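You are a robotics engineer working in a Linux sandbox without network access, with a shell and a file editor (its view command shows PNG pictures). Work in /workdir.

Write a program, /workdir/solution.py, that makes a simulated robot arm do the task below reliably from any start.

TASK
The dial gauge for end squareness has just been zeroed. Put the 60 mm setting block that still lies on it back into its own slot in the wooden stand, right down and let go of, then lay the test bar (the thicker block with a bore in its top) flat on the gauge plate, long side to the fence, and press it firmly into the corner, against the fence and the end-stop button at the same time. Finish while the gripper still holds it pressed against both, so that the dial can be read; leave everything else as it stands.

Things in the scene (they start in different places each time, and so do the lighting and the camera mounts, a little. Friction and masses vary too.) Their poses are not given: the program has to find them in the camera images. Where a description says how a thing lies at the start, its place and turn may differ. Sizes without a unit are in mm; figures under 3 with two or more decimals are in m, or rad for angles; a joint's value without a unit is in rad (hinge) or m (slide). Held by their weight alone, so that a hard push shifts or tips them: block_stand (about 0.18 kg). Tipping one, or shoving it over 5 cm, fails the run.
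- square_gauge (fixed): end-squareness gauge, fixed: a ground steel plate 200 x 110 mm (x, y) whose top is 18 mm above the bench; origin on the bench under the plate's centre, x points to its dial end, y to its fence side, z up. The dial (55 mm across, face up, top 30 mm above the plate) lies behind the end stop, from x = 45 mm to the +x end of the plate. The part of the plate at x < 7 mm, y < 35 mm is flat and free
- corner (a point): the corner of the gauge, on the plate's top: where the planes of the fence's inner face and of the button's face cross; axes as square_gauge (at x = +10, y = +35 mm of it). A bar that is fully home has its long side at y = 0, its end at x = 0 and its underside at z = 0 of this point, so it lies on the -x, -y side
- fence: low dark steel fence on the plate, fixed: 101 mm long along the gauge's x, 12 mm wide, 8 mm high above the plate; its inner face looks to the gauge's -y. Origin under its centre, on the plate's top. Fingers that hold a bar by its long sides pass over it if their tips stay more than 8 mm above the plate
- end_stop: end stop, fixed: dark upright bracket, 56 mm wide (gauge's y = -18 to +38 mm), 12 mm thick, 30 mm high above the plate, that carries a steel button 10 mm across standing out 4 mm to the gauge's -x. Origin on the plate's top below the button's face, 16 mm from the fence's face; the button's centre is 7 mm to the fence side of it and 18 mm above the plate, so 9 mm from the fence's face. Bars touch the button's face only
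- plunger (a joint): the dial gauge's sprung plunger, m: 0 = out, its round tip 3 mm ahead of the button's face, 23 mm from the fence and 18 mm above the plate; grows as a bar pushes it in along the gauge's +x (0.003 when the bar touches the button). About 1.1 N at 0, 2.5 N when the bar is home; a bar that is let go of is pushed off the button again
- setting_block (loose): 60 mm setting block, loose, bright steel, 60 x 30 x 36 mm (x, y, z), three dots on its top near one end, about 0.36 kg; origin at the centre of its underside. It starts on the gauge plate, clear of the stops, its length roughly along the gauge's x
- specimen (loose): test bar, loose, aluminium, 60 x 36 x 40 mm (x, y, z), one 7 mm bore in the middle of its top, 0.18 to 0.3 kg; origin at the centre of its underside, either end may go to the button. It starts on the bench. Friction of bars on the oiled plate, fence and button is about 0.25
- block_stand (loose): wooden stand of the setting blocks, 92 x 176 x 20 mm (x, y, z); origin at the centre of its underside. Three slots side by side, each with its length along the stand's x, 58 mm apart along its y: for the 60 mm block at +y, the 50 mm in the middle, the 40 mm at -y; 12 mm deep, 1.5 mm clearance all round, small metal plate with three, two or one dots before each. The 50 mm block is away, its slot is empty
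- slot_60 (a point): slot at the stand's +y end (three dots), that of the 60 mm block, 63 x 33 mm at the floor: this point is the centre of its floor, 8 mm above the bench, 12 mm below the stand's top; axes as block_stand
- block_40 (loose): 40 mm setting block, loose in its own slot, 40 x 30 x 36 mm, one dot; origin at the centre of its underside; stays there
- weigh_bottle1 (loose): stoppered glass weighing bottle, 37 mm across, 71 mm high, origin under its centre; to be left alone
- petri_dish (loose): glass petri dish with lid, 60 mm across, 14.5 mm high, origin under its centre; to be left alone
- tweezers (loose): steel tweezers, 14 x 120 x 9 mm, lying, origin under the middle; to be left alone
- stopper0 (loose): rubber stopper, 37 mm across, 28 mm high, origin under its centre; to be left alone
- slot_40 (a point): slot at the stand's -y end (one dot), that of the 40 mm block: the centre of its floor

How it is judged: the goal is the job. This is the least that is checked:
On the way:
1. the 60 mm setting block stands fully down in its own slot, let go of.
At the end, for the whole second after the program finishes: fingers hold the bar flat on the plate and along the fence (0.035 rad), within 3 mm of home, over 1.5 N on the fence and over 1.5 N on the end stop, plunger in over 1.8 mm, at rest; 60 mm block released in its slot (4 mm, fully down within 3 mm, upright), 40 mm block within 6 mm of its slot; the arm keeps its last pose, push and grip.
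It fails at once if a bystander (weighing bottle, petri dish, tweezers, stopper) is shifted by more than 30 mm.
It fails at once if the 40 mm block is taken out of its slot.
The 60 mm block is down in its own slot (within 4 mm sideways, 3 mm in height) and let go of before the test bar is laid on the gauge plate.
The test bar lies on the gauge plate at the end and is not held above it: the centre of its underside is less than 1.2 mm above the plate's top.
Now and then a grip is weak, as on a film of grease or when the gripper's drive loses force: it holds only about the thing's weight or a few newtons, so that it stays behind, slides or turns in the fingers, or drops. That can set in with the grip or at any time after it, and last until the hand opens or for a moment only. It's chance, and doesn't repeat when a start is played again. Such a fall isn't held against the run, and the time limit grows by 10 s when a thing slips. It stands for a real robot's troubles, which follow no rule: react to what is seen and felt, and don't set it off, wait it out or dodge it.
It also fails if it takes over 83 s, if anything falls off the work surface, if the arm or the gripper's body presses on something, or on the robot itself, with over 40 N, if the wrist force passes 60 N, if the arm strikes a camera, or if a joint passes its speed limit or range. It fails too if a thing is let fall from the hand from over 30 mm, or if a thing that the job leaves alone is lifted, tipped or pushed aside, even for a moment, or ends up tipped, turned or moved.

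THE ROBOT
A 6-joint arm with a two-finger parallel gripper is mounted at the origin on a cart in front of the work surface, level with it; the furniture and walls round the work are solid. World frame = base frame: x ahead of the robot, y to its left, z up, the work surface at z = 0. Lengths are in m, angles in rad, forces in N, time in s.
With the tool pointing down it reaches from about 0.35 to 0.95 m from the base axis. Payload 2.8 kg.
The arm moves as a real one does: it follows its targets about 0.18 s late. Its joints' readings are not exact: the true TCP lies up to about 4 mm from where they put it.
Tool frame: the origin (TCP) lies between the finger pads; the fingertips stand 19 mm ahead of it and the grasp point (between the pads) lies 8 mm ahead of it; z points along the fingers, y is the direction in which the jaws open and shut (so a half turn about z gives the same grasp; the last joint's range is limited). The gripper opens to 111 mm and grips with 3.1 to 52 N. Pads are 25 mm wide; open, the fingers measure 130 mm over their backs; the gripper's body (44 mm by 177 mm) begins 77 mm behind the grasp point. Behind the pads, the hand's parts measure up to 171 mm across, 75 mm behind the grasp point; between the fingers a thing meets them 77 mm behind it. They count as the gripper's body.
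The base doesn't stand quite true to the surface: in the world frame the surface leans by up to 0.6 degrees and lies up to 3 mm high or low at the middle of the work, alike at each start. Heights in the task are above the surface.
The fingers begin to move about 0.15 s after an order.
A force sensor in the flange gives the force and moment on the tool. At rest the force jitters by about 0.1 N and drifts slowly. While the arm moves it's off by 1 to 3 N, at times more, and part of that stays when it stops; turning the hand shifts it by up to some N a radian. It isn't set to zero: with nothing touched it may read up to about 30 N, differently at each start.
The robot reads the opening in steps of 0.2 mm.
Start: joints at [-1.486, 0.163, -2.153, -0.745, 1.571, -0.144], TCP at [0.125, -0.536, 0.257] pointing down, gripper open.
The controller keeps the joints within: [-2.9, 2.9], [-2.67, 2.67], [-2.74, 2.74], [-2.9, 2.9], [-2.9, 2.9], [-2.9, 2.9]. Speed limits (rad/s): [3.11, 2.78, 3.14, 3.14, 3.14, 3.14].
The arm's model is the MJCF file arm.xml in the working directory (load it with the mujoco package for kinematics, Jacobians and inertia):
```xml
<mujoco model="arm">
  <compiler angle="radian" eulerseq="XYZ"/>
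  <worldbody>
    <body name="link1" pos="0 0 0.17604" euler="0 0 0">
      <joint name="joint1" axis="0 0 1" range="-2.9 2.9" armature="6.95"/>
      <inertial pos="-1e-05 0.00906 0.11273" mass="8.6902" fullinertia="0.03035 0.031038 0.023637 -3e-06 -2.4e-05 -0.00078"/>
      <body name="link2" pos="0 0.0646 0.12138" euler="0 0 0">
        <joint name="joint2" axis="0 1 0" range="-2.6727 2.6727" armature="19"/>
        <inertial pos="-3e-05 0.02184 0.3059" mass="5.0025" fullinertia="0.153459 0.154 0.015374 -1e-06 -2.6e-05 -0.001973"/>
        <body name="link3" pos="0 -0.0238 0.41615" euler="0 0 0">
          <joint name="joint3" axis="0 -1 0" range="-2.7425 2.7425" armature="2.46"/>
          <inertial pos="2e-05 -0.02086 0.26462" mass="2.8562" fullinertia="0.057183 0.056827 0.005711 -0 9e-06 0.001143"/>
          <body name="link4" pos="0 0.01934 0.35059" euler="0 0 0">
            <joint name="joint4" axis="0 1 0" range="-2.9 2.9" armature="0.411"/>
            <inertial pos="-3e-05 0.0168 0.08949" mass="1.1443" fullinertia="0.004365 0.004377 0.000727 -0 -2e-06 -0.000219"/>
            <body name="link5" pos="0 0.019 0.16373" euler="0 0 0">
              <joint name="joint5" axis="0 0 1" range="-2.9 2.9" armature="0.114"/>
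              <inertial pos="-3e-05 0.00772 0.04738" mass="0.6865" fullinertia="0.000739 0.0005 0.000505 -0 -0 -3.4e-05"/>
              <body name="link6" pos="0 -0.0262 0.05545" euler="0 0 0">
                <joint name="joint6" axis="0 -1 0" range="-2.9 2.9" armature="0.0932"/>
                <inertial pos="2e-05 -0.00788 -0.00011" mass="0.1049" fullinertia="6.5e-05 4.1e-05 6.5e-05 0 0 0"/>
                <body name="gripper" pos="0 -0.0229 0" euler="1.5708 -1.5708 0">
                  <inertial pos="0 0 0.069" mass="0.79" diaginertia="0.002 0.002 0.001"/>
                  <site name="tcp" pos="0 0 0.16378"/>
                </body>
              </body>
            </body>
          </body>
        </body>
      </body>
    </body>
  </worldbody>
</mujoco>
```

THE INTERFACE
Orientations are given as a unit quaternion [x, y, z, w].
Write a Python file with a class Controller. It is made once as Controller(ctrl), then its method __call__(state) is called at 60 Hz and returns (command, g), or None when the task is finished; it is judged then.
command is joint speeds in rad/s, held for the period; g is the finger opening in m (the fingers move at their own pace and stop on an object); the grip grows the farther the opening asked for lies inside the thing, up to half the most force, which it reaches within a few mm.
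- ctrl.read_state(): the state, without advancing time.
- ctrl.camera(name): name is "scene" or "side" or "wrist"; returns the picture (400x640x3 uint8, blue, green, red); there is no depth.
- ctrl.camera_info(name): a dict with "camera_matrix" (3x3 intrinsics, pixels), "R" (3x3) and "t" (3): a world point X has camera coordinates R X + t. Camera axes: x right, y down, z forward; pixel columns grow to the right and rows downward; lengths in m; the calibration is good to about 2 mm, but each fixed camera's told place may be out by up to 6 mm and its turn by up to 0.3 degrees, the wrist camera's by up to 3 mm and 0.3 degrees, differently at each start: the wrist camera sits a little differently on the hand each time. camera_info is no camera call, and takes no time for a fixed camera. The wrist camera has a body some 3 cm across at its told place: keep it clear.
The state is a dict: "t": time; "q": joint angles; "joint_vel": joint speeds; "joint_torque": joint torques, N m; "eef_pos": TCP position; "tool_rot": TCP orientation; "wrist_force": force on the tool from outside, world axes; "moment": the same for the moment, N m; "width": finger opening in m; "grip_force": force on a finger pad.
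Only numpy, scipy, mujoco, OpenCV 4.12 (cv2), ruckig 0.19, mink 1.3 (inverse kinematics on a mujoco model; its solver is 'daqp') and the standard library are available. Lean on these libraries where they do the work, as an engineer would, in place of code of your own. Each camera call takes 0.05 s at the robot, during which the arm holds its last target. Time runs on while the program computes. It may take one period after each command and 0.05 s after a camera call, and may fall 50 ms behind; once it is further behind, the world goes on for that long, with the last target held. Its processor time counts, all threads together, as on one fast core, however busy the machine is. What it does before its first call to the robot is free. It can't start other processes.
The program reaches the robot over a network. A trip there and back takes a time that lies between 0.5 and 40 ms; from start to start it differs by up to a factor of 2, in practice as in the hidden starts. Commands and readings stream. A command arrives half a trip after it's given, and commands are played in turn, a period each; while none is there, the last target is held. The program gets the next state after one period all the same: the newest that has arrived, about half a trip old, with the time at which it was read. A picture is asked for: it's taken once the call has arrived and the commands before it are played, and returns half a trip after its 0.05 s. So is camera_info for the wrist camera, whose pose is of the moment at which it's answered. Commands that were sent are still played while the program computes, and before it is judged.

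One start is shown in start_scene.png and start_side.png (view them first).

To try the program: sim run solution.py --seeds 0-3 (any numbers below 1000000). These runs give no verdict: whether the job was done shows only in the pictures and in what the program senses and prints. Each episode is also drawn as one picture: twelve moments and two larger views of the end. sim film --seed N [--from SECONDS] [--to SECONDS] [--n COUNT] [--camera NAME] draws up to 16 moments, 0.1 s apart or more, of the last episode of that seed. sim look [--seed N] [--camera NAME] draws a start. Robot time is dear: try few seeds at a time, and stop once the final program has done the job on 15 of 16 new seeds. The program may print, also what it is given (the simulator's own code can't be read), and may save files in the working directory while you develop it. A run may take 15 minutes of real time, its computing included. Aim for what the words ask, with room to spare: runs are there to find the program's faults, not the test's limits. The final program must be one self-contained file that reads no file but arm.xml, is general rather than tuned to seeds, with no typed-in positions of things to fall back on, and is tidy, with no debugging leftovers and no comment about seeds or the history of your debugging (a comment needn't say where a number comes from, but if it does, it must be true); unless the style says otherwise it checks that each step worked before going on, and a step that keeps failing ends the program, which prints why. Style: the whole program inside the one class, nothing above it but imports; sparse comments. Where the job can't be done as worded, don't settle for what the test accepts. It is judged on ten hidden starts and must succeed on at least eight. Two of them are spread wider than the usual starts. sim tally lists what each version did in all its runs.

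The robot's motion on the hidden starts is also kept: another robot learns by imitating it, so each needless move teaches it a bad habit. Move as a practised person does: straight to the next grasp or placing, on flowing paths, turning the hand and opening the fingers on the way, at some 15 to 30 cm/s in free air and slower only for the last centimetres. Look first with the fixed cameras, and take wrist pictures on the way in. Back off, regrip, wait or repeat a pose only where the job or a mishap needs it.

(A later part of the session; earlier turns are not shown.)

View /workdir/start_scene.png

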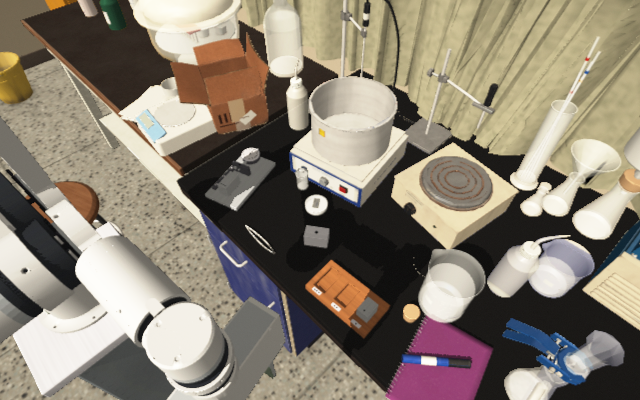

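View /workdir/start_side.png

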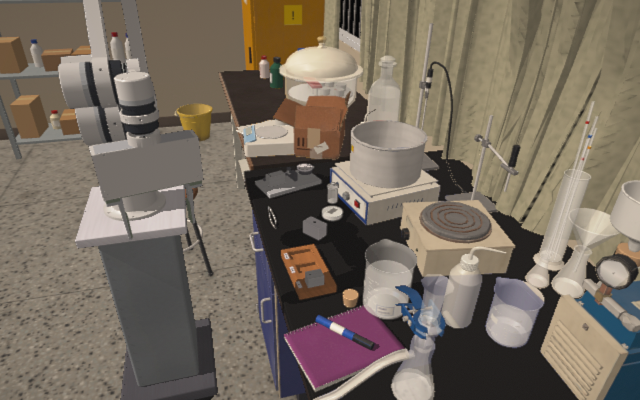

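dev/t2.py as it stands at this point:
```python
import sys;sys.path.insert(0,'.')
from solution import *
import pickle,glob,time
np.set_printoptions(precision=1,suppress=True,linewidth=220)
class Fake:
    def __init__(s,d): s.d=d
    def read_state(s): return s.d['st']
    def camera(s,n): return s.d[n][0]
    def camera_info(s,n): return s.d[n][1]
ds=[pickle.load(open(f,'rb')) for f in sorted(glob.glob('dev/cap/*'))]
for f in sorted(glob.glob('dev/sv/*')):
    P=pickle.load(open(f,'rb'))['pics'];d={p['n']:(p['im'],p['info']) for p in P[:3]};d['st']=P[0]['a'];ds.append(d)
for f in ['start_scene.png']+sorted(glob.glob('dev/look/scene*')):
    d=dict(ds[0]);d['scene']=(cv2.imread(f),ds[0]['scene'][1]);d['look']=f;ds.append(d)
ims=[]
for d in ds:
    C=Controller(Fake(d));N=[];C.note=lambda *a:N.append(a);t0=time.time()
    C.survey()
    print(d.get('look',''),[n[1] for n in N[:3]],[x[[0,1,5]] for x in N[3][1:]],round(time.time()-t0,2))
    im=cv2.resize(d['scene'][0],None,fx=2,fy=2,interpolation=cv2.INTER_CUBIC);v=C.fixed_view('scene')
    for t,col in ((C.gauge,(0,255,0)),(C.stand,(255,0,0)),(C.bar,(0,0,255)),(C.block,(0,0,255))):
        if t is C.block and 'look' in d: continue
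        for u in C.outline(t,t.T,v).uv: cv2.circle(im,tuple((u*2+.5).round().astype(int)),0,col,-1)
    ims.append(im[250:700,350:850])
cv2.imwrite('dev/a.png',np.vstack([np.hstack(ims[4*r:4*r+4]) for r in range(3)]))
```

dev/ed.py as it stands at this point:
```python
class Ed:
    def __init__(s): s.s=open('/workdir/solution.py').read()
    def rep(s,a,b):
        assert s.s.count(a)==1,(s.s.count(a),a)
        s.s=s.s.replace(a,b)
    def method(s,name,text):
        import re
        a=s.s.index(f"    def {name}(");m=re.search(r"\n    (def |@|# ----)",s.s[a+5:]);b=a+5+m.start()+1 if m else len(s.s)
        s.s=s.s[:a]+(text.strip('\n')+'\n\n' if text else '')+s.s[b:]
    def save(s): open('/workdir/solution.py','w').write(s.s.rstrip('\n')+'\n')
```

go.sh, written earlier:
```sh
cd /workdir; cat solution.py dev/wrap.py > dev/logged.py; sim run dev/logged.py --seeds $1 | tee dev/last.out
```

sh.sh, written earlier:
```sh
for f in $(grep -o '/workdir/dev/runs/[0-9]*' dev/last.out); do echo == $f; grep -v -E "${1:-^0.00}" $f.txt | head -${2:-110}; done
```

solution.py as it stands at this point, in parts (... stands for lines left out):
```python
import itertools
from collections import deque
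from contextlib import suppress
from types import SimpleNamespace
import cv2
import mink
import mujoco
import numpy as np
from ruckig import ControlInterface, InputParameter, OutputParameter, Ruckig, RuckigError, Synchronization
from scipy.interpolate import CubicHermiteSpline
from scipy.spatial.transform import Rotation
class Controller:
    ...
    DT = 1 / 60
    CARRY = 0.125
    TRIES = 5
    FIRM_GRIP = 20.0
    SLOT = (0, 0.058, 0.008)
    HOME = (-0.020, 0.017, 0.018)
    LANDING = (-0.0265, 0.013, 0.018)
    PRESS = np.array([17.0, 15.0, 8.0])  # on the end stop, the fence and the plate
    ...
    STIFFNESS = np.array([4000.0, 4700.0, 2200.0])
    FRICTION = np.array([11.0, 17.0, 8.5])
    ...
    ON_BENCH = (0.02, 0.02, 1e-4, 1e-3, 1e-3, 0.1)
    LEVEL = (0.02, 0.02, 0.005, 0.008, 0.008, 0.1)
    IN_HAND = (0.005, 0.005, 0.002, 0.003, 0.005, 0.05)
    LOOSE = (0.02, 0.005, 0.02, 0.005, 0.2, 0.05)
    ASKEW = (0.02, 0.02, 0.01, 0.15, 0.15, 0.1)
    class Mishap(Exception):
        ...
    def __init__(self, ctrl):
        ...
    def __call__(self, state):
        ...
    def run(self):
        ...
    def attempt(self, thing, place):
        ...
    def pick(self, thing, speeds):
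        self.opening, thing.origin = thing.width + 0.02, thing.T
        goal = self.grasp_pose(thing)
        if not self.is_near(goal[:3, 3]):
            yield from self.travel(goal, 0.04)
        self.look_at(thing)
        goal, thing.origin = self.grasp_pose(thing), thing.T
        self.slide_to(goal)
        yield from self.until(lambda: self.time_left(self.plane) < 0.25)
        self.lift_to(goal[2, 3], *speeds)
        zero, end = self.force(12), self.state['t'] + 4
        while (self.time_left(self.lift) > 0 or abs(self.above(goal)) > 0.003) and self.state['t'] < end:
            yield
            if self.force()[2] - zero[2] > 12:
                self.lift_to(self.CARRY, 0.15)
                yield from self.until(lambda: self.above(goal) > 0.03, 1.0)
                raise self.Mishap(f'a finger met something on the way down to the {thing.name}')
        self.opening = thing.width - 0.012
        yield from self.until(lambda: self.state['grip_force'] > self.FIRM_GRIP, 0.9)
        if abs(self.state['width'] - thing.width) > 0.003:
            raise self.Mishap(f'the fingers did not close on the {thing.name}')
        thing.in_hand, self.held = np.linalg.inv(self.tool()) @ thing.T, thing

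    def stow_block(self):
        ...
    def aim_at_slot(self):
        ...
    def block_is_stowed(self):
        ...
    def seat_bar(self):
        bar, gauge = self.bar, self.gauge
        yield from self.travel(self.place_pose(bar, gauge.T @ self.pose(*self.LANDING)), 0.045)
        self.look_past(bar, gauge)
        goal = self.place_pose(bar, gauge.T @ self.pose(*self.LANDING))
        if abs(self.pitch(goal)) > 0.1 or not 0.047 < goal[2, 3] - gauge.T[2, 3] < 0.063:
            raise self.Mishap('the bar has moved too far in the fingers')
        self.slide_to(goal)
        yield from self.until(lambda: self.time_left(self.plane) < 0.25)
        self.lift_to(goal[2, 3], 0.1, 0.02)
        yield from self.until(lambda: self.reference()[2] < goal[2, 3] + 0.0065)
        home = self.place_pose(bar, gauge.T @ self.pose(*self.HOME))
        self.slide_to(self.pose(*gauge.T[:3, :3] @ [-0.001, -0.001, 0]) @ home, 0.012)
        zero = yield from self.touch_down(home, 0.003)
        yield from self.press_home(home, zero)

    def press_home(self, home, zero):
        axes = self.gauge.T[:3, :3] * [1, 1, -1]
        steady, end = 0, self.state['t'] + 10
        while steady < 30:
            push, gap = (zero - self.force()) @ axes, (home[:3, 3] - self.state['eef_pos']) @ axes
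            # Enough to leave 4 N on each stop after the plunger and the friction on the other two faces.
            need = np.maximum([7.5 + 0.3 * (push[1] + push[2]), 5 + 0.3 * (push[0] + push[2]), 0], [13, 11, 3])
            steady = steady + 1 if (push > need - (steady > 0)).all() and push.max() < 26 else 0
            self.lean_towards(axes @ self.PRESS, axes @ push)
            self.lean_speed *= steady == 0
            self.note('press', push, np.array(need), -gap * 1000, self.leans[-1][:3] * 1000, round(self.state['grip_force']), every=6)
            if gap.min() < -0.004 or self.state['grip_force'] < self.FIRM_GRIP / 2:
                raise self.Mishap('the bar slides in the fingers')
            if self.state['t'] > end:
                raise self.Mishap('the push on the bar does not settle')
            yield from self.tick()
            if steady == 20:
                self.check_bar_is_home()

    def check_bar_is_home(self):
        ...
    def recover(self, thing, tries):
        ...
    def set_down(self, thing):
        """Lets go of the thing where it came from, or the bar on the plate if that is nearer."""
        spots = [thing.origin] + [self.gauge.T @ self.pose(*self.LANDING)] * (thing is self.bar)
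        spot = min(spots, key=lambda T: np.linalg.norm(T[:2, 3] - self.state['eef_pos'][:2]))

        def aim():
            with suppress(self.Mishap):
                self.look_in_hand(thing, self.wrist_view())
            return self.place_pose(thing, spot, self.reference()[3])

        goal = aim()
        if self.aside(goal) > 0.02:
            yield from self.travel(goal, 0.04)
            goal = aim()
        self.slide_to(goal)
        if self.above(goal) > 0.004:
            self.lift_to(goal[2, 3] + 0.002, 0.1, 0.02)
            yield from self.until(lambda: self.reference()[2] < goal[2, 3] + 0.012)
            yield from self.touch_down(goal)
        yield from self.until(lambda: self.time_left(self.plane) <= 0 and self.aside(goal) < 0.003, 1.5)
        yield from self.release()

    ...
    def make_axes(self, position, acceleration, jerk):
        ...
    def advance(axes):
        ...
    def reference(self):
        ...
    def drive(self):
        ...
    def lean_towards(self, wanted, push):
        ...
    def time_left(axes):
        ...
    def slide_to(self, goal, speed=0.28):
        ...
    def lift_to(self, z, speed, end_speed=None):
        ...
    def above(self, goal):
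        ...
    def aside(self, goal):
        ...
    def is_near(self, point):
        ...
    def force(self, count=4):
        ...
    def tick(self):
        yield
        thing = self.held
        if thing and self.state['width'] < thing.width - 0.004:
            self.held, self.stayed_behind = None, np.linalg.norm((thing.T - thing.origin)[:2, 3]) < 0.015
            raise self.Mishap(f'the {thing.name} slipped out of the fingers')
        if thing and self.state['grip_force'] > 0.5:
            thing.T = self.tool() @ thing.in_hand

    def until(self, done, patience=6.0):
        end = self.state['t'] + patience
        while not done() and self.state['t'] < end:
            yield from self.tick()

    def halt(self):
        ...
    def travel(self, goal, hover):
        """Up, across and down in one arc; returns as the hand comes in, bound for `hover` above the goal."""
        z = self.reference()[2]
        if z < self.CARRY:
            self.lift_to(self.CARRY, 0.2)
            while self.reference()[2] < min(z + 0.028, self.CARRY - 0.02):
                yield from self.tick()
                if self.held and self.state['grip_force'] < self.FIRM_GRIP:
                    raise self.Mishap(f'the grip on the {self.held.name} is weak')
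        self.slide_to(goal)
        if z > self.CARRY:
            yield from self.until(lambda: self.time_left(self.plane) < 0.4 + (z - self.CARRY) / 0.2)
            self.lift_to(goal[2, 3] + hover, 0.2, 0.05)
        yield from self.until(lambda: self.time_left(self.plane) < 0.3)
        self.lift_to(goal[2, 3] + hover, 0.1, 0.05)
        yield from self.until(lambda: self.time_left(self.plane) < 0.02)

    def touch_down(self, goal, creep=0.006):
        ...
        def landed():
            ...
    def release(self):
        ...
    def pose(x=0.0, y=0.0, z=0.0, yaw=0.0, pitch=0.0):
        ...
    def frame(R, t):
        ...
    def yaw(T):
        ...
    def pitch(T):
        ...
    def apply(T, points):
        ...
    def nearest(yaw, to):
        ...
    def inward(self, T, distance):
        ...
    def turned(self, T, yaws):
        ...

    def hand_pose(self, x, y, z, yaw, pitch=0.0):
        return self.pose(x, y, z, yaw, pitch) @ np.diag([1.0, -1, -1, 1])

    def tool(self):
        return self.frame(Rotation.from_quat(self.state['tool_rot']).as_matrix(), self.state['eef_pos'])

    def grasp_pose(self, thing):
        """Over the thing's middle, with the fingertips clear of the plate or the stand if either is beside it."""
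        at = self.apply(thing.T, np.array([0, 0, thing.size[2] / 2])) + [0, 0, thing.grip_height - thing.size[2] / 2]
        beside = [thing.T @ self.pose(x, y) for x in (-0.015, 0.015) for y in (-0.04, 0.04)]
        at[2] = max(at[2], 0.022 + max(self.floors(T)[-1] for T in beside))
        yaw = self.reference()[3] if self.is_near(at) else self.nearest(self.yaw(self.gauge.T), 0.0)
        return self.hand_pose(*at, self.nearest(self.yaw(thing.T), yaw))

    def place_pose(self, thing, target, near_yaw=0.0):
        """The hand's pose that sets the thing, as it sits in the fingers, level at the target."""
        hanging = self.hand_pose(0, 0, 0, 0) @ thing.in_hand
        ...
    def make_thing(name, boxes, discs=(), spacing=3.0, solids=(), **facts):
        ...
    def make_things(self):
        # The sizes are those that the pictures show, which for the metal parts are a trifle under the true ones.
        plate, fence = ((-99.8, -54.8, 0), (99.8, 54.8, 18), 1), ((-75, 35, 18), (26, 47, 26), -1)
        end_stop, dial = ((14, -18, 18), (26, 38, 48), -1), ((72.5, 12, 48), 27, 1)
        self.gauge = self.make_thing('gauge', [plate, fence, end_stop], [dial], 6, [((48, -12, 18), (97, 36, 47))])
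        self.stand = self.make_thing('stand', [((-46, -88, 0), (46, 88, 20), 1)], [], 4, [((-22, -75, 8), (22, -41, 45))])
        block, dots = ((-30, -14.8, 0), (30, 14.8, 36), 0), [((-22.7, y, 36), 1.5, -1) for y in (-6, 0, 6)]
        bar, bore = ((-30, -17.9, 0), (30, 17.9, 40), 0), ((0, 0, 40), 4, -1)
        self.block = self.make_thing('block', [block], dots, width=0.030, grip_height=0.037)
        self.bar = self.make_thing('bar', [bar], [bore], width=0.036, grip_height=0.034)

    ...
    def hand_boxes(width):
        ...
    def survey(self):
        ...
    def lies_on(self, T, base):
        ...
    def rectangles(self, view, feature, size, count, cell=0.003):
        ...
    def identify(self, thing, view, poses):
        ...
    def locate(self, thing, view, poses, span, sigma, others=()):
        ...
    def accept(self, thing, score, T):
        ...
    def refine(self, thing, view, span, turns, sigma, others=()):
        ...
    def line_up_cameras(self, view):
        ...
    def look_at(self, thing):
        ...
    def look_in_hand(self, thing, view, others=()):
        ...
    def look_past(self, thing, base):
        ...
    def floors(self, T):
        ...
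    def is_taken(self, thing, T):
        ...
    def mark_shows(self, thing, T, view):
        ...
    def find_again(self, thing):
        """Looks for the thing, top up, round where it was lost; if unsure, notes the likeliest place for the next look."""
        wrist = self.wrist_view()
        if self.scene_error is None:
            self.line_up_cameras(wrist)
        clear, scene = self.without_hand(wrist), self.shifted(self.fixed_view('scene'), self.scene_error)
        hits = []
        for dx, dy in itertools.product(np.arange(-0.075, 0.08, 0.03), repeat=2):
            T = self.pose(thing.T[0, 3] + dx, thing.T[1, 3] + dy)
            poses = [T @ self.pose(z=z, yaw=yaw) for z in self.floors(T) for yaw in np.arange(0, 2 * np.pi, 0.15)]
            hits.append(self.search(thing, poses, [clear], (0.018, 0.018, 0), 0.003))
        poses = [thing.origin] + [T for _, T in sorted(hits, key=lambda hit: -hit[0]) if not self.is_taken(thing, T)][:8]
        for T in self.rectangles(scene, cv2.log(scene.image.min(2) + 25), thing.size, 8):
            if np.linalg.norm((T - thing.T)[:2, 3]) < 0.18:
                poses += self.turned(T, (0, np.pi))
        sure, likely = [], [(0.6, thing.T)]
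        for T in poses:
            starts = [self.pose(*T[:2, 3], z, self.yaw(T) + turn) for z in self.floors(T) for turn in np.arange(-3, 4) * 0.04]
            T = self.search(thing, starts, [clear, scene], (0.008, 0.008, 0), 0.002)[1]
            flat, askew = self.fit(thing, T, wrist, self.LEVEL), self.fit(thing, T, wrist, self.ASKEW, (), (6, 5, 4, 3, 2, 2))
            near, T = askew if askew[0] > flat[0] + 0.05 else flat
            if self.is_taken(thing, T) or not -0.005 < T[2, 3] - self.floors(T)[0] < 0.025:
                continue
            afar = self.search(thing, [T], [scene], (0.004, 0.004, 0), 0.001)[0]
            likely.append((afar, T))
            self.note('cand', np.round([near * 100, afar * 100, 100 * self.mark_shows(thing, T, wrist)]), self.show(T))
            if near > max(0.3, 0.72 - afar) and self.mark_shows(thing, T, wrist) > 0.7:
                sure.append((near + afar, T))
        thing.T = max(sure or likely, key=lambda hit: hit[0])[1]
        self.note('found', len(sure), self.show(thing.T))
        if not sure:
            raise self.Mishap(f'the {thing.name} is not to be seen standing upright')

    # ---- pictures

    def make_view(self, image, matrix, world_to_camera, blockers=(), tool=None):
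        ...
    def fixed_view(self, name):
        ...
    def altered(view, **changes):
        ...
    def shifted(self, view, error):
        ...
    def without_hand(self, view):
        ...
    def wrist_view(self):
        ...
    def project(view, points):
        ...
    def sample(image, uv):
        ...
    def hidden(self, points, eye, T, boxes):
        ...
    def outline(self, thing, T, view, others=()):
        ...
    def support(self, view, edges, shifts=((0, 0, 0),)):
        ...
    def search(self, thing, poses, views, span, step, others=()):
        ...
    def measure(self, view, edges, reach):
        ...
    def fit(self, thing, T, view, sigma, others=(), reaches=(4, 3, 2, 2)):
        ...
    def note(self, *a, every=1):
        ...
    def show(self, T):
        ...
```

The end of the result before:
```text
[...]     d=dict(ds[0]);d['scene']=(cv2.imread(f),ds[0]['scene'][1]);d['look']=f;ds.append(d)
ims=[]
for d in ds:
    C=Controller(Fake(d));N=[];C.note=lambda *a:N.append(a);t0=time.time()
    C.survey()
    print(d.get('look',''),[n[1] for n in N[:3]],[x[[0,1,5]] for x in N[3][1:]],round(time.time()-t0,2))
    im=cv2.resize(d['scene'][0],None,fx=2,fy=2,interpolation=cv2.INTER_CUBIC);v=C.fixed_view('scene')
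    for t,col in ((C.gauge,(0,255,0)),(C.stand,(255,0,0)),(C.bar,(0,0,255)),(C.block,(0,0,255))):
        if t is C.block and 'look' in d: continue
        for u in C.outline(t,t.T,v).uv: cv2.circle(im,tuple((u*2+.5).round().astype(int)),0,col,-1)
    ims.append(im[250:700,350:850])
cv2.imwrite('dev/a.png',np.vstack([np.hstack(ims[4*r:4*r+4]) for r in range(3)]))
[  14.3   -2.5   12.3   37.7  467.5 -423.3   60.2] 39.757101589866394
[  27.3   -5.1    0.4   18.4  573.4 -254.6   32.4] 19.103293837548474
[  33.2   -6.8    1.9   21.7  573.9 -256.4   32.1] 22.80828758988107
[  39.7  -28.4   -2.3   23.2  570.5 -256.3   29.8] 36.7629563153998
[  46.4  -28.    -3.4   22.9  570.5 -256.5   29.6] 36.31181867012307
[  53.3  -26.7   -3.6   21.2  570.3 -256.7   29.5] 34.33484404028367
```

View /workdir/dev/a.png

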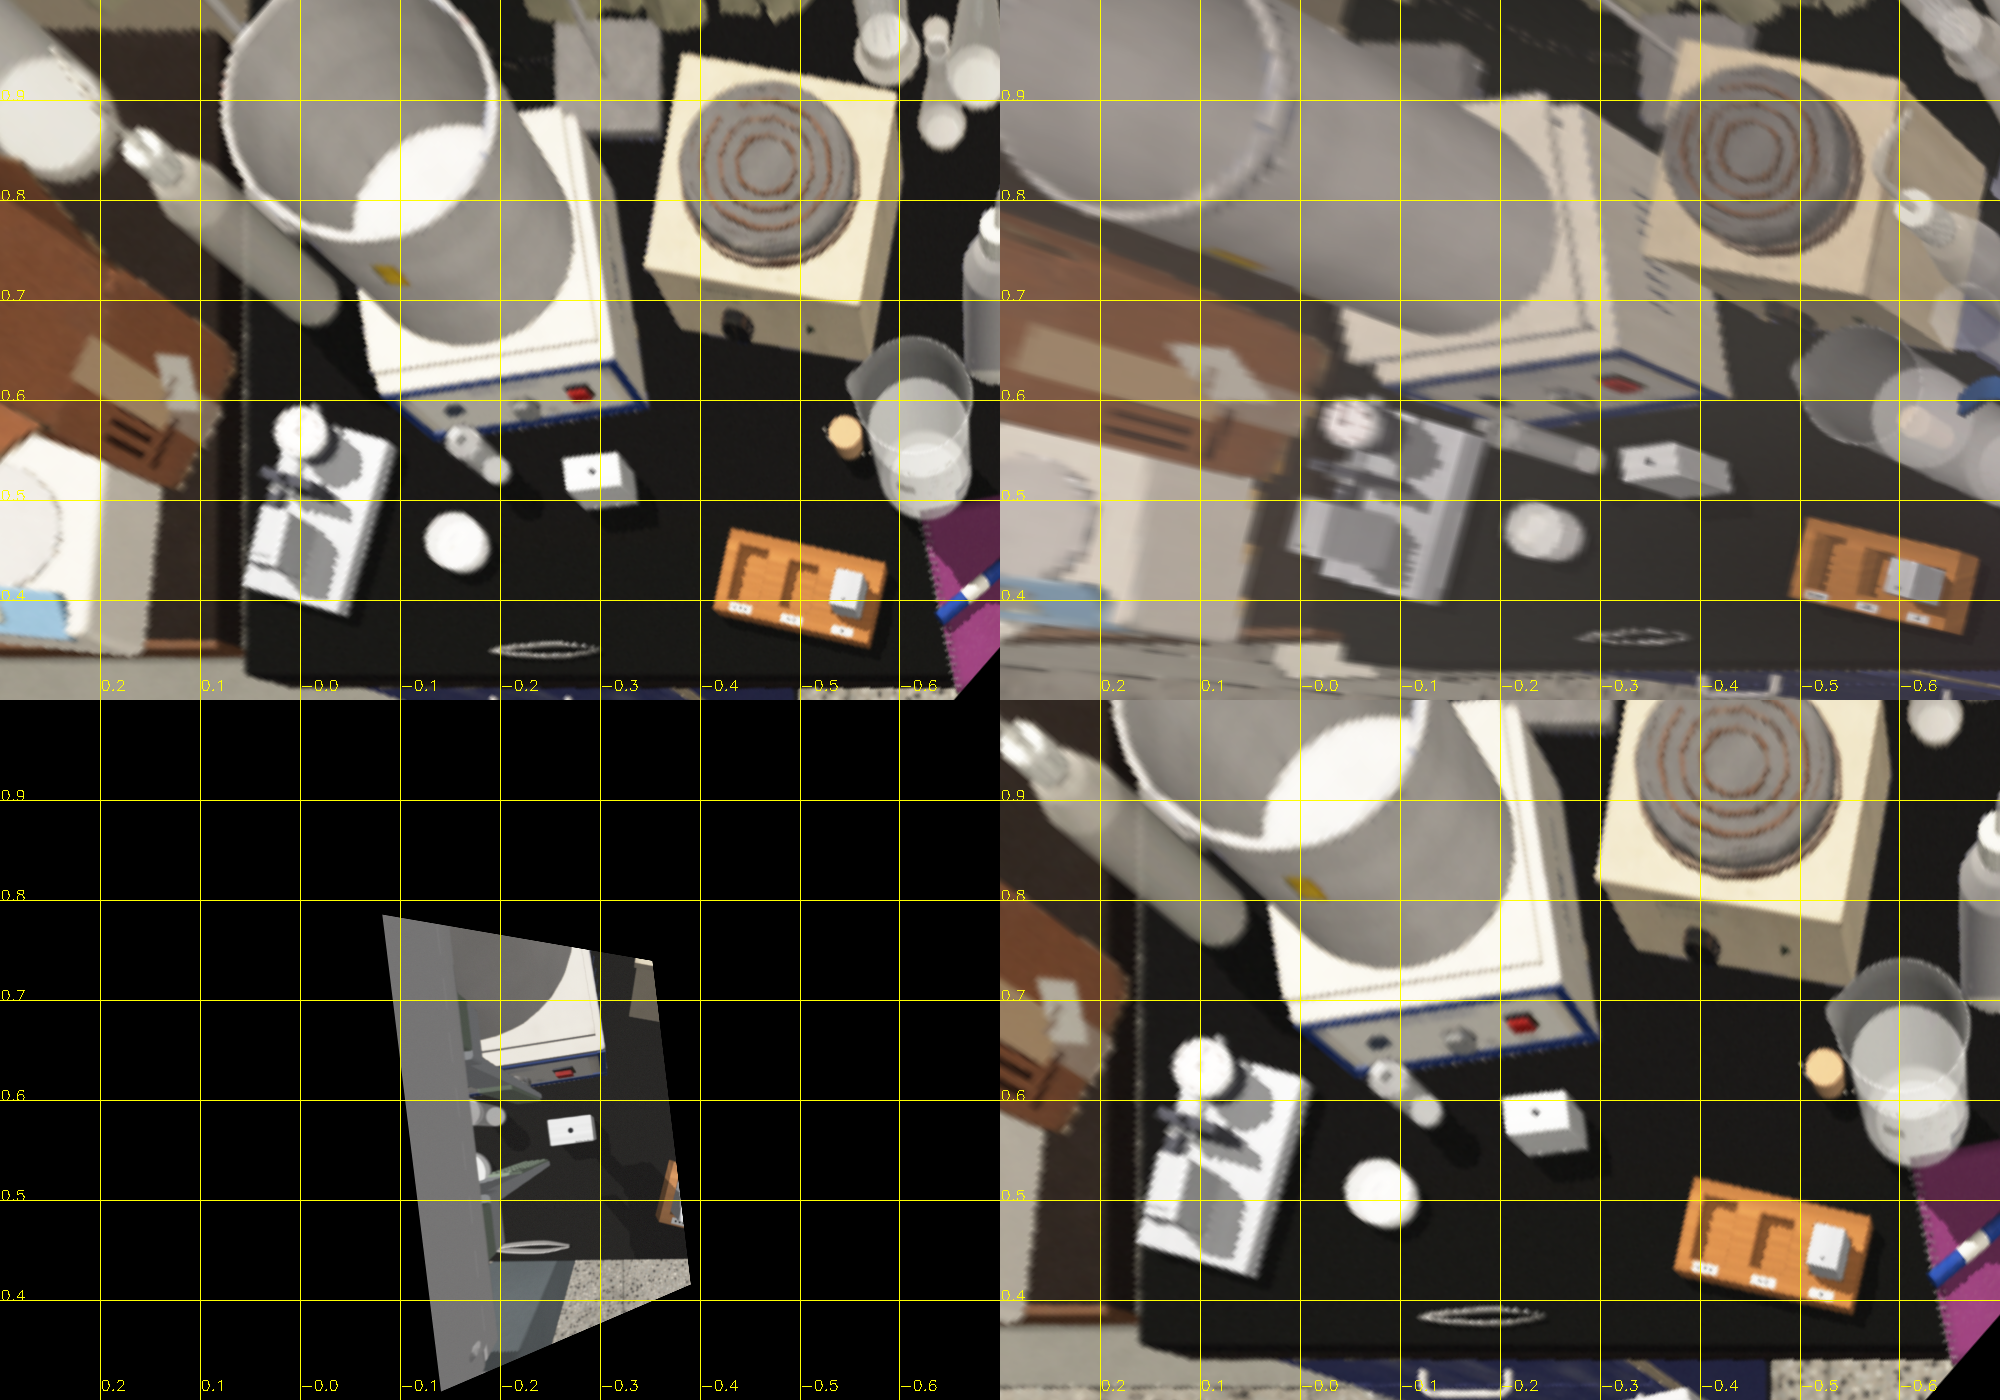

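```bash
cd /workdir && mkdir -p dev/look2 && ls dev/look | head -3; sim look --help | head -20; python dev/t2.py | sed 's/.*\]\] \[array/[array/' | sed 's/array//g' | cut -c1-170
```

```text
scene_0.png
scene_1.png
scene_10.png
usage: sim look [-h] [--seed SEED] [--camera CAMERA]

options:
  -h, --help       show this help message and exit
  --seed SEED
  --camera CAMERA
[([ 559.8, -443.1,    3.1]), ([468.4,  -1. , -11.9]), ([ 565.8, -276. ,   97.4]), ([-52.,   6.,   0.])] 0.34
[([502.5,  59.9, -14.5]), ([ 434.8, -377.8,  -15.7]), ([ 464.1, -196.1,   46.9]), ([-45. ,   7.7,  -3.4])] 0.32
[([494.3,  27.1, -17.6]), ([ 426.7, -315.7,    7.5]), ([ 539.3, -267.7,  174.2]), ([-39.8,   7.3,   6.9])] 0.35
[([ 504.3, -437.1,   15.5]), ([439.2,  33.5,  -3.3]), ([ 444.9, -188.4,   48.3]), ([-51. ,   8.1,  -3.4])] 0.34
[([ 539.7, -387. ,   -7.5]), ([514.5,  43.5, -15.8]), ([ 458.3, -248.1,   64.7]), ([-38.,   6.,  -0.])] 0.35
[([512.8,  -6.2,  -4.6]), ([ 549.5, -321.6,   -6. ]), ([ 426.4, -160.4,   98.1]), ([-52.1,   2.6, -10.3])] 0.35
[([540.8,  18.2, -15. ]), ([ 509. , -385.6,  -11.2]), ([ 422.7, -163.5,  133.8]), ([-46.,  10.,   0.])] 0.32
[([ 501.2, -396.8,  -10. ]), ([498.3,  -7.2,  10.6]), ([ 450.3, -160.4,   17.5]), ([-46.,   2.,   0.])] 0.33
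[([494.3,  27.1, -17.6]), ([ 426.7, -315.7,    7.5]), ([ 539.3, -267.7,  174.2]), ([-39.8,   7.3,   6.9])] 0.32
[([ 504.3, -437.1,   15.5]), ([439.2,  33.5,  -3.3]), ([ 444.9, -188.4,   48.3]), ([-51. ,   8.1,  -3.4])] 0.33
[([523. ,  45.7, -12.7]), ([ 481.8, -406.9,   11.4]), ([ 552.2, -246.3,   47.5]), ([-40.,  12.,   0.])] 0.34
[([441.8,  13.8,  21.3]), ([ 435.7, -448.8,    8.3]), ([ 482.4, -280.7,  133.3]), ([-42.6,   2.5,   3.4])] 0.34
[([490.4,  54.6, -12.1]), ([ 444.1, -295.6,   11.2]), ([ 557.6, -236.2,  179. ]), ([-42.3,   5.6,  10.3])] 0.31
[([ 495.9, -434. ,   18.7]), ([401.6,  31. ,   0.2]), ([ 420. , -188.6,   51.2]), ([-54.3,   6.6,  -6.9])] 0.32
[([490.7,  62.7,  -9.3]), ([ 480.7, -395.7,   15.2]), ([ 540.5, -228.2,   51.6]), ([-40.,  10.,  -0.])] 0.34
[([528.1,  59.4, -14.9]), ([ 463.6, -480.1,  -10.5]), ([ 572. , -257.6,   98.3]), ([-54.6,   1.7,   3.4])] 0.35
[([ 565.7, -411.7,   -9.6]), ([496.1,  -5.1, -12.3]), ([ 585.9, -279.6,  172.7]), ([-51.3, -14.2,   6.9])] 0.32
[([ 554.8, -354.8,   -5.9]), ([481.3,  73.5, -14.4]), ([ 546.1, -109. ,   71.6]), ([-41.2,   5.5,  -3.4])] 0.3
[([ 460.7, -358. ,   16.3]), ([534.2,  58. ,  11.6]), ([ 516.2, -104.8,   95.5]), ([-44.,   8.,  -0.])] 0.3
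[([456.1,  39.7, -11.7]), ([ 548.3, -333.6,   -1. ]), ([ 426.8, -144.7, -178.5]), ([-40.,  10.,  -0.])] 0.3
[([ 557.2, -396.7,   -3.6]), ([493. , -15.6,  13.5]), ([ 559.2, -208.2,   81.8]), ([-40.,   4.,   0.])] 0.3
[([518. ,   9.8,  -1.7]), ([ 439.7, -390.4,    7. ]), ([ 500.3, -172.6,    4.3]), ([-54.,   4.,  -0.])] 0.29
[([ 491. , -397.1,  -11.3]), ([425.5, -56.9,   4.7]), ([ 428. , -234.7,  109.4]), ([-50.7,   4. ,   3.4])] 0.3
[([ 496.6, -364.1,  -15. ]), ([516.7,  32.1,   1.9]), ([ 441.5, -185.1,  164. ]), ([-38.9,   9.4,  -3.4])] 0.31
[([496. ,  93.1, -11.1]), ([ 448.4, -351.8,  -13. ]), ([ 469.2, -166.2,   49.9]), ([-45. ,   7.7,  -3.4])] 0.34
[([ 551.1, -378.1,    7. ]), ([480. , -38.6,  22.8]), ([ 445.6, -241.5,   72. ]), ([-27.5, -40.6, -10.3])] 0.34
[([578.8,  42.4, -13. ]), ([ 465.1, -466. ,  -12.2]), ([ 519.9, -218.5,   58.5]), ([-43.9,   3.3,  10.3])] 0.3
[([ 534.6, -378.7,    9.8]), ([499.1,  55. ,  16.1]), ([ 466.3, -141.1, -176.8]), ([-45.3,   3.7,  -3.4])] 0.32
[([498.4,  17.8, -12.9]), ([ 503.5, -278.1,   -9.2]), ([442. , -97.3,  45. ]), ([-47.5,   5.8, -10.3])] 0.34
[([ 559.9, -443.2,    3.1]), ([468.4,  -1. , -11.8]), ([ 565.8, -276.1,   97.4]), ([-52.,   6.,  -0.])] 0.32
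[([524.3,  48.1, -10.2]), ([ 513.5, -364. ,   -8.4]), ([ 413.7, -145.4,  137. ]), ([-46.9,   9.8,  -3.4])] 0.31
[([ 524.2, -394.3,   -2. ]), ([459.3,  26.5, -10.7]), ([ 429.1, -262.9,   70.1]), ([-39.1,   7.4,  -3.4])] 0.32
[([478.1, -13.5,   0.3]), ([ 537. , -321. ,   -2.2]), ([ 401.3, -172.3,  102.7]), ([-53.4,   2.2,  -3.4])] 0.33
[([ 499. , -382.4,   -3.5]), ([452. ,  -1. ,  17.1]), ([ 421.2, -154.8,   23. ]), ([-47.3,   3.9,  -3.4])] 0.33
[([461.1,  53.5,  14.4]), ([ 501.8, -421.2,    0.4]), ([ 382.1, -156.8,   87.9]), ([-41.9,   2.7, -10.3])] 0.33
[([ 504. , -349.8,   14.7]), ([487.1, -42.9,  19.1]), ([ 521. , -201. ,   58.8]), ([-51. ,   8.1,  -3.4])] 0.34
```

```bash
cd /workdir && cat > dev/e13.py <<'EOF'
from ed import Ed
e=Ed()
e.method('grasp_pose','''
    def grasp_pose(self, thing):
        at = self.apply(thing.T, np.array([0, 0, thing.size[2] / 2])) + [0, 0, thing.grip_height - thing.size[2] / 2]
        yaw = self.reference()[3] if self.is_near(at) else self.nearest(self.yaw(self.gauge.T), 0.0)
        return self.hand_pose(*at, self.nearest(self.yaw(thing.T), yaw))
''')
e.rep("        self.bar = self.make_thing('bar', [bar], [bore], width=0.036, grip_height=0.034)",
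"        # Taken near its top, so that the gripper's wide body stays above low equipment beside it.\n        self.bar = self.make_thing('bar', [bar], [bore], width=0.036, grip_height=0.044)")
e.rep("not 0.047 < goal[2, 3] - gauge.T[2, 3] < 0.063:","abs(goal[2, 3] - gauge.T[2, 3] - self.LANDING[2] - bar.grip_height) > 0.005:")
e.rep("""                yield from self.until(lambda: self.above(goal) > 0.03, 1.0)
                raise self.Mishap(f'a finger met something on the way down to the {thing.name}')
""","""                thing.grip_height += 0.003 * (self.above(goal) < 0.007)
                yield from self.until(lambda: self.above(goal) > 0.03, 1.0)
                raise self.Mishap(f'the hand met something on the way down to the {thing.name}')
""")
e.rep("""            raise self.Mishap(f'the {thing.name} slipped out""","""            self.lift_to(self.CARRY, 0.2)
            yield from self.until(lambda: self.reference()[2] > min(self.state['eef_pos'][2], self.CARRY - 0.01) + 0.005)
            raise self.Mishap(f'the {thing.name} slipped out""")
e.rep("""        goal = aim()
        if self.aside(goal) > 0.02:""","""        yield from self.tick()
        goal = aim()
        if self.aside(goal) > 0.02:""")
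e.rep("""            raise self.Mishap(f'the {thing.name} is not to be seen standing upright')
""","""            raise self.Mishap(f'the {thing.name} is not to be seen standing upright')
        if self.lies_on(thing.T, self.stand):
            self.refine(self.stand, wrist, 0.014, (-0.05, 0, 0.05), self.LEVEL, [thing])
""")
e.save()
EOF
cd dev && python e13.py && cd .. && bash dev/go.sh 11,14 ; bash dev/sh.sh '^0.00|down|in hand|cand' 70 | cut -c1-130
```

```text
seed 11: ran (21.67 s, 0.36 s of it while the program computed)
  peaks (forces smoothed over 0.04 s; joint_speed as a share of its limit): {'wrist_N': 29.9, 'joint_speed': 0.6}
  printed:
    /workdir/dev/runs/244753031
    Done: the block is in its slot and the bar is pressed home.
seed 14: ran (26.41 s, 0.46 s of it while the program computed)
  peaks (forces smoothed over 0.04 s; joint_speed as a share of its limit): {'wrist_N': 27.07, 'joint_speed': 0.61}
  printed:
    /workdir/dev/runs/244753030
    4.0 s: the grip on the block is weak
    4.6 s: the block slipped out of the fingers
    Done: the block is in its slot and the bar is pressed home.
seed 11 drawn, picture: /workdir/pics/film_33_11.png
seed 14 drawn, picture: /workdir/pics/film_33_14.png
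2 run
== /workdir/dev/runs/244753031
3.51 refine gauge 0.67 [535.1  64.1  -4.4   0.1   0.2 -15.9] [ 5.1  6.2 -4.4  0.1  0.2  1.7]
3.51 refine block 0.56 [492.1  80.2  13.7   0.1   0.2 -13.3] [ 0.1 -2.3 -0.  -0.   0.   2.7]
7.69 refine stand 0.7 [ 452.5 -478.1   -5.3    0.2    0.2  -12.4] [-0.4 -4.2 -5.3  0.2  0.2 -0.1]
7.69 refine block 0.67 [ 466.9 -401.9   88.7   -0.3   -0.1  -12.1] [-0.6  0.1  0.2 -0.   0.1 -0.1]
8.29 refine stand 0.81 [ 452.2 -477.1   -5.9    0.2    0.5  -12.5] [-0.5  0.9 -0.7 -0.   0.3 -0. ]
8.29 refine block 0.62 [ 463.7 -420.3   37.5    0.1    1.7  -12.5] [-0.4 -0.1  0.6 -0.1  1.2 -0.1]
10.82 refine stand 0.82 [ 452.4 -477.1   -5.3    0.2    0.6  -12.5] [ 0.1  0.   0.6  0.   0.1 -0. ]
10.82 refine block 0.57 [ 463.5 -421.2    1.8   -0.1   -0.1  -12.2] [-1.2 -0.7  0.8  0.  -0.   0.3]
10.82 in slot [-1.3 -0.9 -1.  -0.2 -0.7  0.3]
12.43 refine bar 0.79 [ 570.6 -253.    -5.9    0.1   -0.2   96.9] [ 2.1 -1.6 -5.9  0.1 -0.2  0.1]
16.03 refine gauge 0.64 [534.7  63.7  -2.7   0.1   0.2 -15.7] [-0.3 -0.4  1.8  0.   0.   0.2]
16.03 refine bar 0.66 [520.3  74.8  81.3   0.    0.4 162.5] [-0.2 -0.4 -1.1  0.  -0.   0.4]
18.20 press [0.4 1.  5.7] [13. 11.  3.] [-0.7 -0.7  1.3] [ 0.1 -1.   0.5] 26
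18.30 press [5.8 2.4 9.4] [13. 11.  3.] [-0.6 -0.7  1.3] [ 0.5 -5.6  2.8] 26
18.40 press [ 7.9  3.1 10.4] [13. 11.  3.] [-0.6 -0.7  1.3] [ 0.8 -6.5  3.5] 26
18.50 press [10.3  3.8 11.3] [13.  11.5  3. ] [-0.5 -0.7  1.3] [ 1.  -5.9  4.2] 26
18.60 press [14.1  4.7 12.4] [13. 13.  3.] [-0.5 -0.7  1.3] [ 1.4 -6.9  4.8] 26
18.70 press [14.   4.6 12.4] [13.  12.9  3. ] [-0.5 -0.7  1.3] [ 1.7 -7.5  5.4] 26
18.80 press [17.5 10.4 12.9] [14.5 14.1  3. ] [-0.5 -0.5  1.3] [ 2.  -7.2  5.6] 26
18.90 press [18.4 12.9 13.5] [15.4 14.6  3. ] [-0.5 -0.5  1.3] [ 1.9 -7.5  5.7] 26
19.00 press [19.3 12.2 13.8] [15.3 14.9  3. ] [-0.5 -0.5  1.3] [ 2.1 -7.8  5.8] 26
19.10 press [19.7 12.4 13.9] [15.4 15.1  3. ] [-0.5 -0.5  1.3] [ 2.3 -7.9  5.9] 26
19.20 press [20.3 12.5 14.3] [15.5 15.4  3. ] [-0.5 -0.5  1.3] [ 2.4 -8.   5.9] 26
19.30 press [20.5 12.5 14.3] [15.5 15.4  3. ] [-0.5 -0.5  1.3] [ 2.5 -8.2  5.9] 26
19.40 press [20.6 12.6 14.3] [15.6 15.5  3. ] [-0.5 -0.5  1.3] [ 2.7 -8.4  5.9] 26
19.50 press [20.8 12.5 14.4] [15.6 15.6  3. ] [-0.5 -0.5  1.3] [ 2.8 -8.6  5.9] 26
19.60 press [20.7 12.7 14.5] [15.6 15.6  3. ] [-0.5 -0.5  1.3] [ 3.  -8.7  5.9] 26
19.70 press [20.1 13.3 14.2] [15.7 15.3  3. ] [-0.5 -0.5  1.3] [ 3.1 -8.9  6. ] 26
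19.80 press [18.8 15.2 13.2] [16.  14.6  3. ] [-0.5 -0.4  1.3] [ 3.1 -9.   6. ] 26
19.90 press [18.7 15.6 13. ] [16.1 14.5  3. ] [-0.5 -0.4  1.3] [ 3.1 -9.   6. ] 26
20.00 press [18.7 15.7 13. ] [16.1 14.5  3. ] [-0.5 -0.4  1.3] [ 3.1 -9.   6. ] 26
20.10 press [19.  15.8 12.9] [16.1 14.6  3. ] [-0.5 -0.4  1.3] [ 3.1 -9.   6. ] 26
20.18 refine gauge 0.55 [534.9  62.9  -3.3   0.1   0.2 -15.9] [ 0.4 -0.8 -0.7 -0.  -0.  -0.2]
20.18 refine bar 0.67 [519.3  85.2  13.6   0.2  -0.2 164.6] [ 0.3  0.  -0.5 -0.  -0.   0.2]
20.18 home [  -1.2    0.2   -1.1    0.3    0.  -179.5]
20.27 press [18.7 15.6 12.9] [16.  14.5  3. ] [-0.5 -0.4  1.3] [ 3.1 -9.   6. ] 26
== /workdir/dev/runs/244753030
2.28 refine gauge 0.68 [ 479.3 -357.8   -4.9    0.1    0.1   12.6] [-0.2 -5.  -4.9  0.1  0.1  0.1]
2.28 refine block 0.48 [ 432.3 -361.2   13.1    0.1    0.1   14.6] [-1.8 -1.3 -0.   0.  -0.  -1.4]
5.33 in slot [-203.8 -456.5    5.2    0.1    0.1    7.5]
5.42 refine block 0.55 [ 432.7 -364.7   11.5    0.1    0.    14.4] [-0.4 -3.4 -1.6  0.  -0.  -0.2]
11.64 refine stand 0.63 [585.1  56.3  -0.8  -0.    0.1   7.3] [-0.7 -2.9 -0.8 -0.   0.1  0.2]
11.64 refine block 0.58 [571.4 103.6  90.5   0.1  -0.5   6.6] [-0.2 -0.4  1.1  0.   0.  -0.4]
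12.28 refine stand 0.65 [584.4  55.1  -0.5   0.    0.1   7.8] [-0.9 -1.2  0.2  0.  -0.   0.5]
12.28 refine block 0.57 [576.3 114.1  41.5   0.2   0.3   7.6] [ 0.  -0.   0.3 -0.   0.   0.4]
15.10 refine stand 0.65 [584.5  55.1  -0.6   0.   -0.    7.7] [ 0.1 -0.  -0.1  0.  -0.1 -0.1]
15.10 refine block 0.55 [577.3 112.3   7.5   0.2   0.    7.8] [ 0.7 -0.3  0.5  0.   0.  -0. ]
15.10 in slot [ 0.5 -0.3  0.   0.1  0.   0.1]
16.85 refine bar 0.79 [ 555.5 -110.    -3.3   -0.    -0.2   91.1] [-4.4 -0.9 -3.3 -0.  -0.2  1.1]
20.21 refine gauge 0.61 [ 479.2 -357.9   -4.9    0.2    0.2   12.6] [-0.1 -0.1 -0.   0.1  0.1 -0. ]
20.21 refine bar 0.67 [ 455.1 -345.7   82.4   -0.5   -0.5   15.5] [-0.4 -0.5  0.2  0.  -0.   0.1]
22.09 press [ 3.4 -0.8  4.7] [13. 11.  3.] [-0.9 -1.8 -0.2] [ 1.2  0.3 -4.5] 26
22.19 press [ 4.2 -0.3  7.8] [13. 11.  3.] [-0.7 -1.8 -0.2] [ 2.3  0.5 -7.9] 26
22.29 press [5.  1.8 7.3] [13. 11.  3.] [-0.6 -1.7 -0.2] [ 2.8  0.5 -7.8] 26
22.39 press [6.6 2.8 7.5] [13. 11.  3.] [-0.6 -1.6 -0.2] [ 3.5  0.6 -8.6] 26
22.49 press [7.9 2.7 7.2] [13. 11.  3.] [-0.5 -1.6 -0.2] [ 4.2  0.9 -9.8] 26
22.59 press [9.2 2.9 7.1] [13. 11.  3.] [-0.5 -1.5 -0.2] [  4.8   1.1 -10. ] 26
22.69 press [10.5  3.5  7.1] [13. 11.  3.] [-0.5 -1.4 -0.2] [  5.3   1.4 -10.4] 26
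22.79 press [11.6  3.4  7.2] [13. 11.  3.] [-0.4 -1.3 -0.2] [  5.8   1.5 -11.1] 26
22.89 press [11.1  4.5 13.3] [13.  12.3  3. ] [-0.4 -1.  -0.1] [  6.3   1.5 -11.4] 26
22.99 press [12.   5.1 15.5] [13.7 13.2  3. ] [-0.4 -0.9 -0.1] [  6.7  -1.5 -11.3] 26
23.09 press [12.9  5.9 16.3] [14.2 13.8  3. ] [-0.4 -0.9 -0.1] [  7.1  -3.2 -11.4] 26
23.19 press [13.9  5.9 17.2] [14.4 14.3  3. ] [-0.4 -0.9 -0.1] [  7.5  -3.1 -11.5] 26
23.29 press [14.7  6.4 17.1] [14.6 14.5  3. ] [-0.4 -0.9 -0.1] [  7.8  -3.7 -11.6] 26
23.39 press [15.2  6.7 17.7] [14.8 14.9  3. ] [-0.4 -0.8 -0.1] [  8.1  -4.5 -11.6] 26
23.49 press [16.1  6.6 18. ] [14.9 15.2  3. ] [-0.3 -0.8 -0.1] [  8.3  -4.5 -11.7] 26
23.59 press [16.4  7.  18. ] [15.  15.3  3. ] [-0.3 -0.8 -0.1] [  8.6  -4.7 -11.8] 26
23.69 press [16.6  7.3 18.1] [15.1 15.4  3. ] [-0.3 -0.8 -0.1] [  8.8  -5.1 -11.9] 26
23.79 press [17.5  7.3 18.5] [15.2 15.8  3. ] [-0.3 -0.8 -0.1] [  9.   -5.3 -12. ] 26
23.89 press [18.1  7.7 18.7] [15.4 16.   3. ] [-0.3 -0.7 -0.1] [  9.1  -5.6 -12.1] 26
23.99 press [18.4  8.  18.6] [15.5 16.1  3. ] [-0.3 -0.7 -0.1] [  9.3  -5.9 -12.1] 26
24.09 press [18.7  8.  18.7] [15.5 16.2  3. ] [-0.3 -0.7 -0.1] [  9.4  -6.2 -12.2] 26
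24.19 press [18.9  8.  18.6] [15.5 16.3  3. ] [-0.3 -0.7 -0.1] [  9.6  -6.5 -12.3] 26
24.29 press [19.3  8.1 18.8] [15.6 16.4  3. ] [-0.3 -0.7 -0.1] [  9.7  -6.7 -12.4] 26
24.39 press [19.8  8.1 19.3] [15.7 16.7  3. ] [-0.3 -0.7 -0.1] [  9.8  -7.1 -12.5] 26
24.49 press [14.3 12.  10.3] [14.2 12.4  3. ] [-0.3 -0.3 -0.2] [ 10.   -7.2 -12.5] 26
24.59 press [13.2 15.2  4.1] [13.3 11.   3. ] [-0.3 -0.3 -0.2] [ 10.   -7.2 -12.5] 26
24.69 press [13.3 15.2  4.1] [13.3 11.   3. ] [-0.3 -0.3 -0.2] [ 10.   -7.2 -12.5] 26
24.79 press [13.2 15.3  4.3] [13.4 11.   3. ] [-0.3 -0.3 -0.2] [ 10.   -7.2 -12.5] 26
24.93 refine gauge 0.54 [ 479.2 -358.2   -5.     0.2    0.1   12.6] [-0.1 -0.3 -0.   0.  -0.1  0. ]
24.93 refine bar 0.64 [ 455.5 -346.6   13.5   -0.4    0.3   12.8] [-0.1 -0.1  0.1 -0.   0.   0. ]
24.93 home [-0.6 -0.4  0.4 -0.6  0.2  0.3]
24.96 press [13.3 15.3  4.2] [13.3 11.   3. ] [-0.3 -0.3 -0.2] [ 10.   -7.2 -12.5] 26
25.06 press [13.  15.1  4.2] [13.3 11.   3. ] [-0.3 -0.3 -0.2] [ 10.   -7.2 -12.5] 26
```

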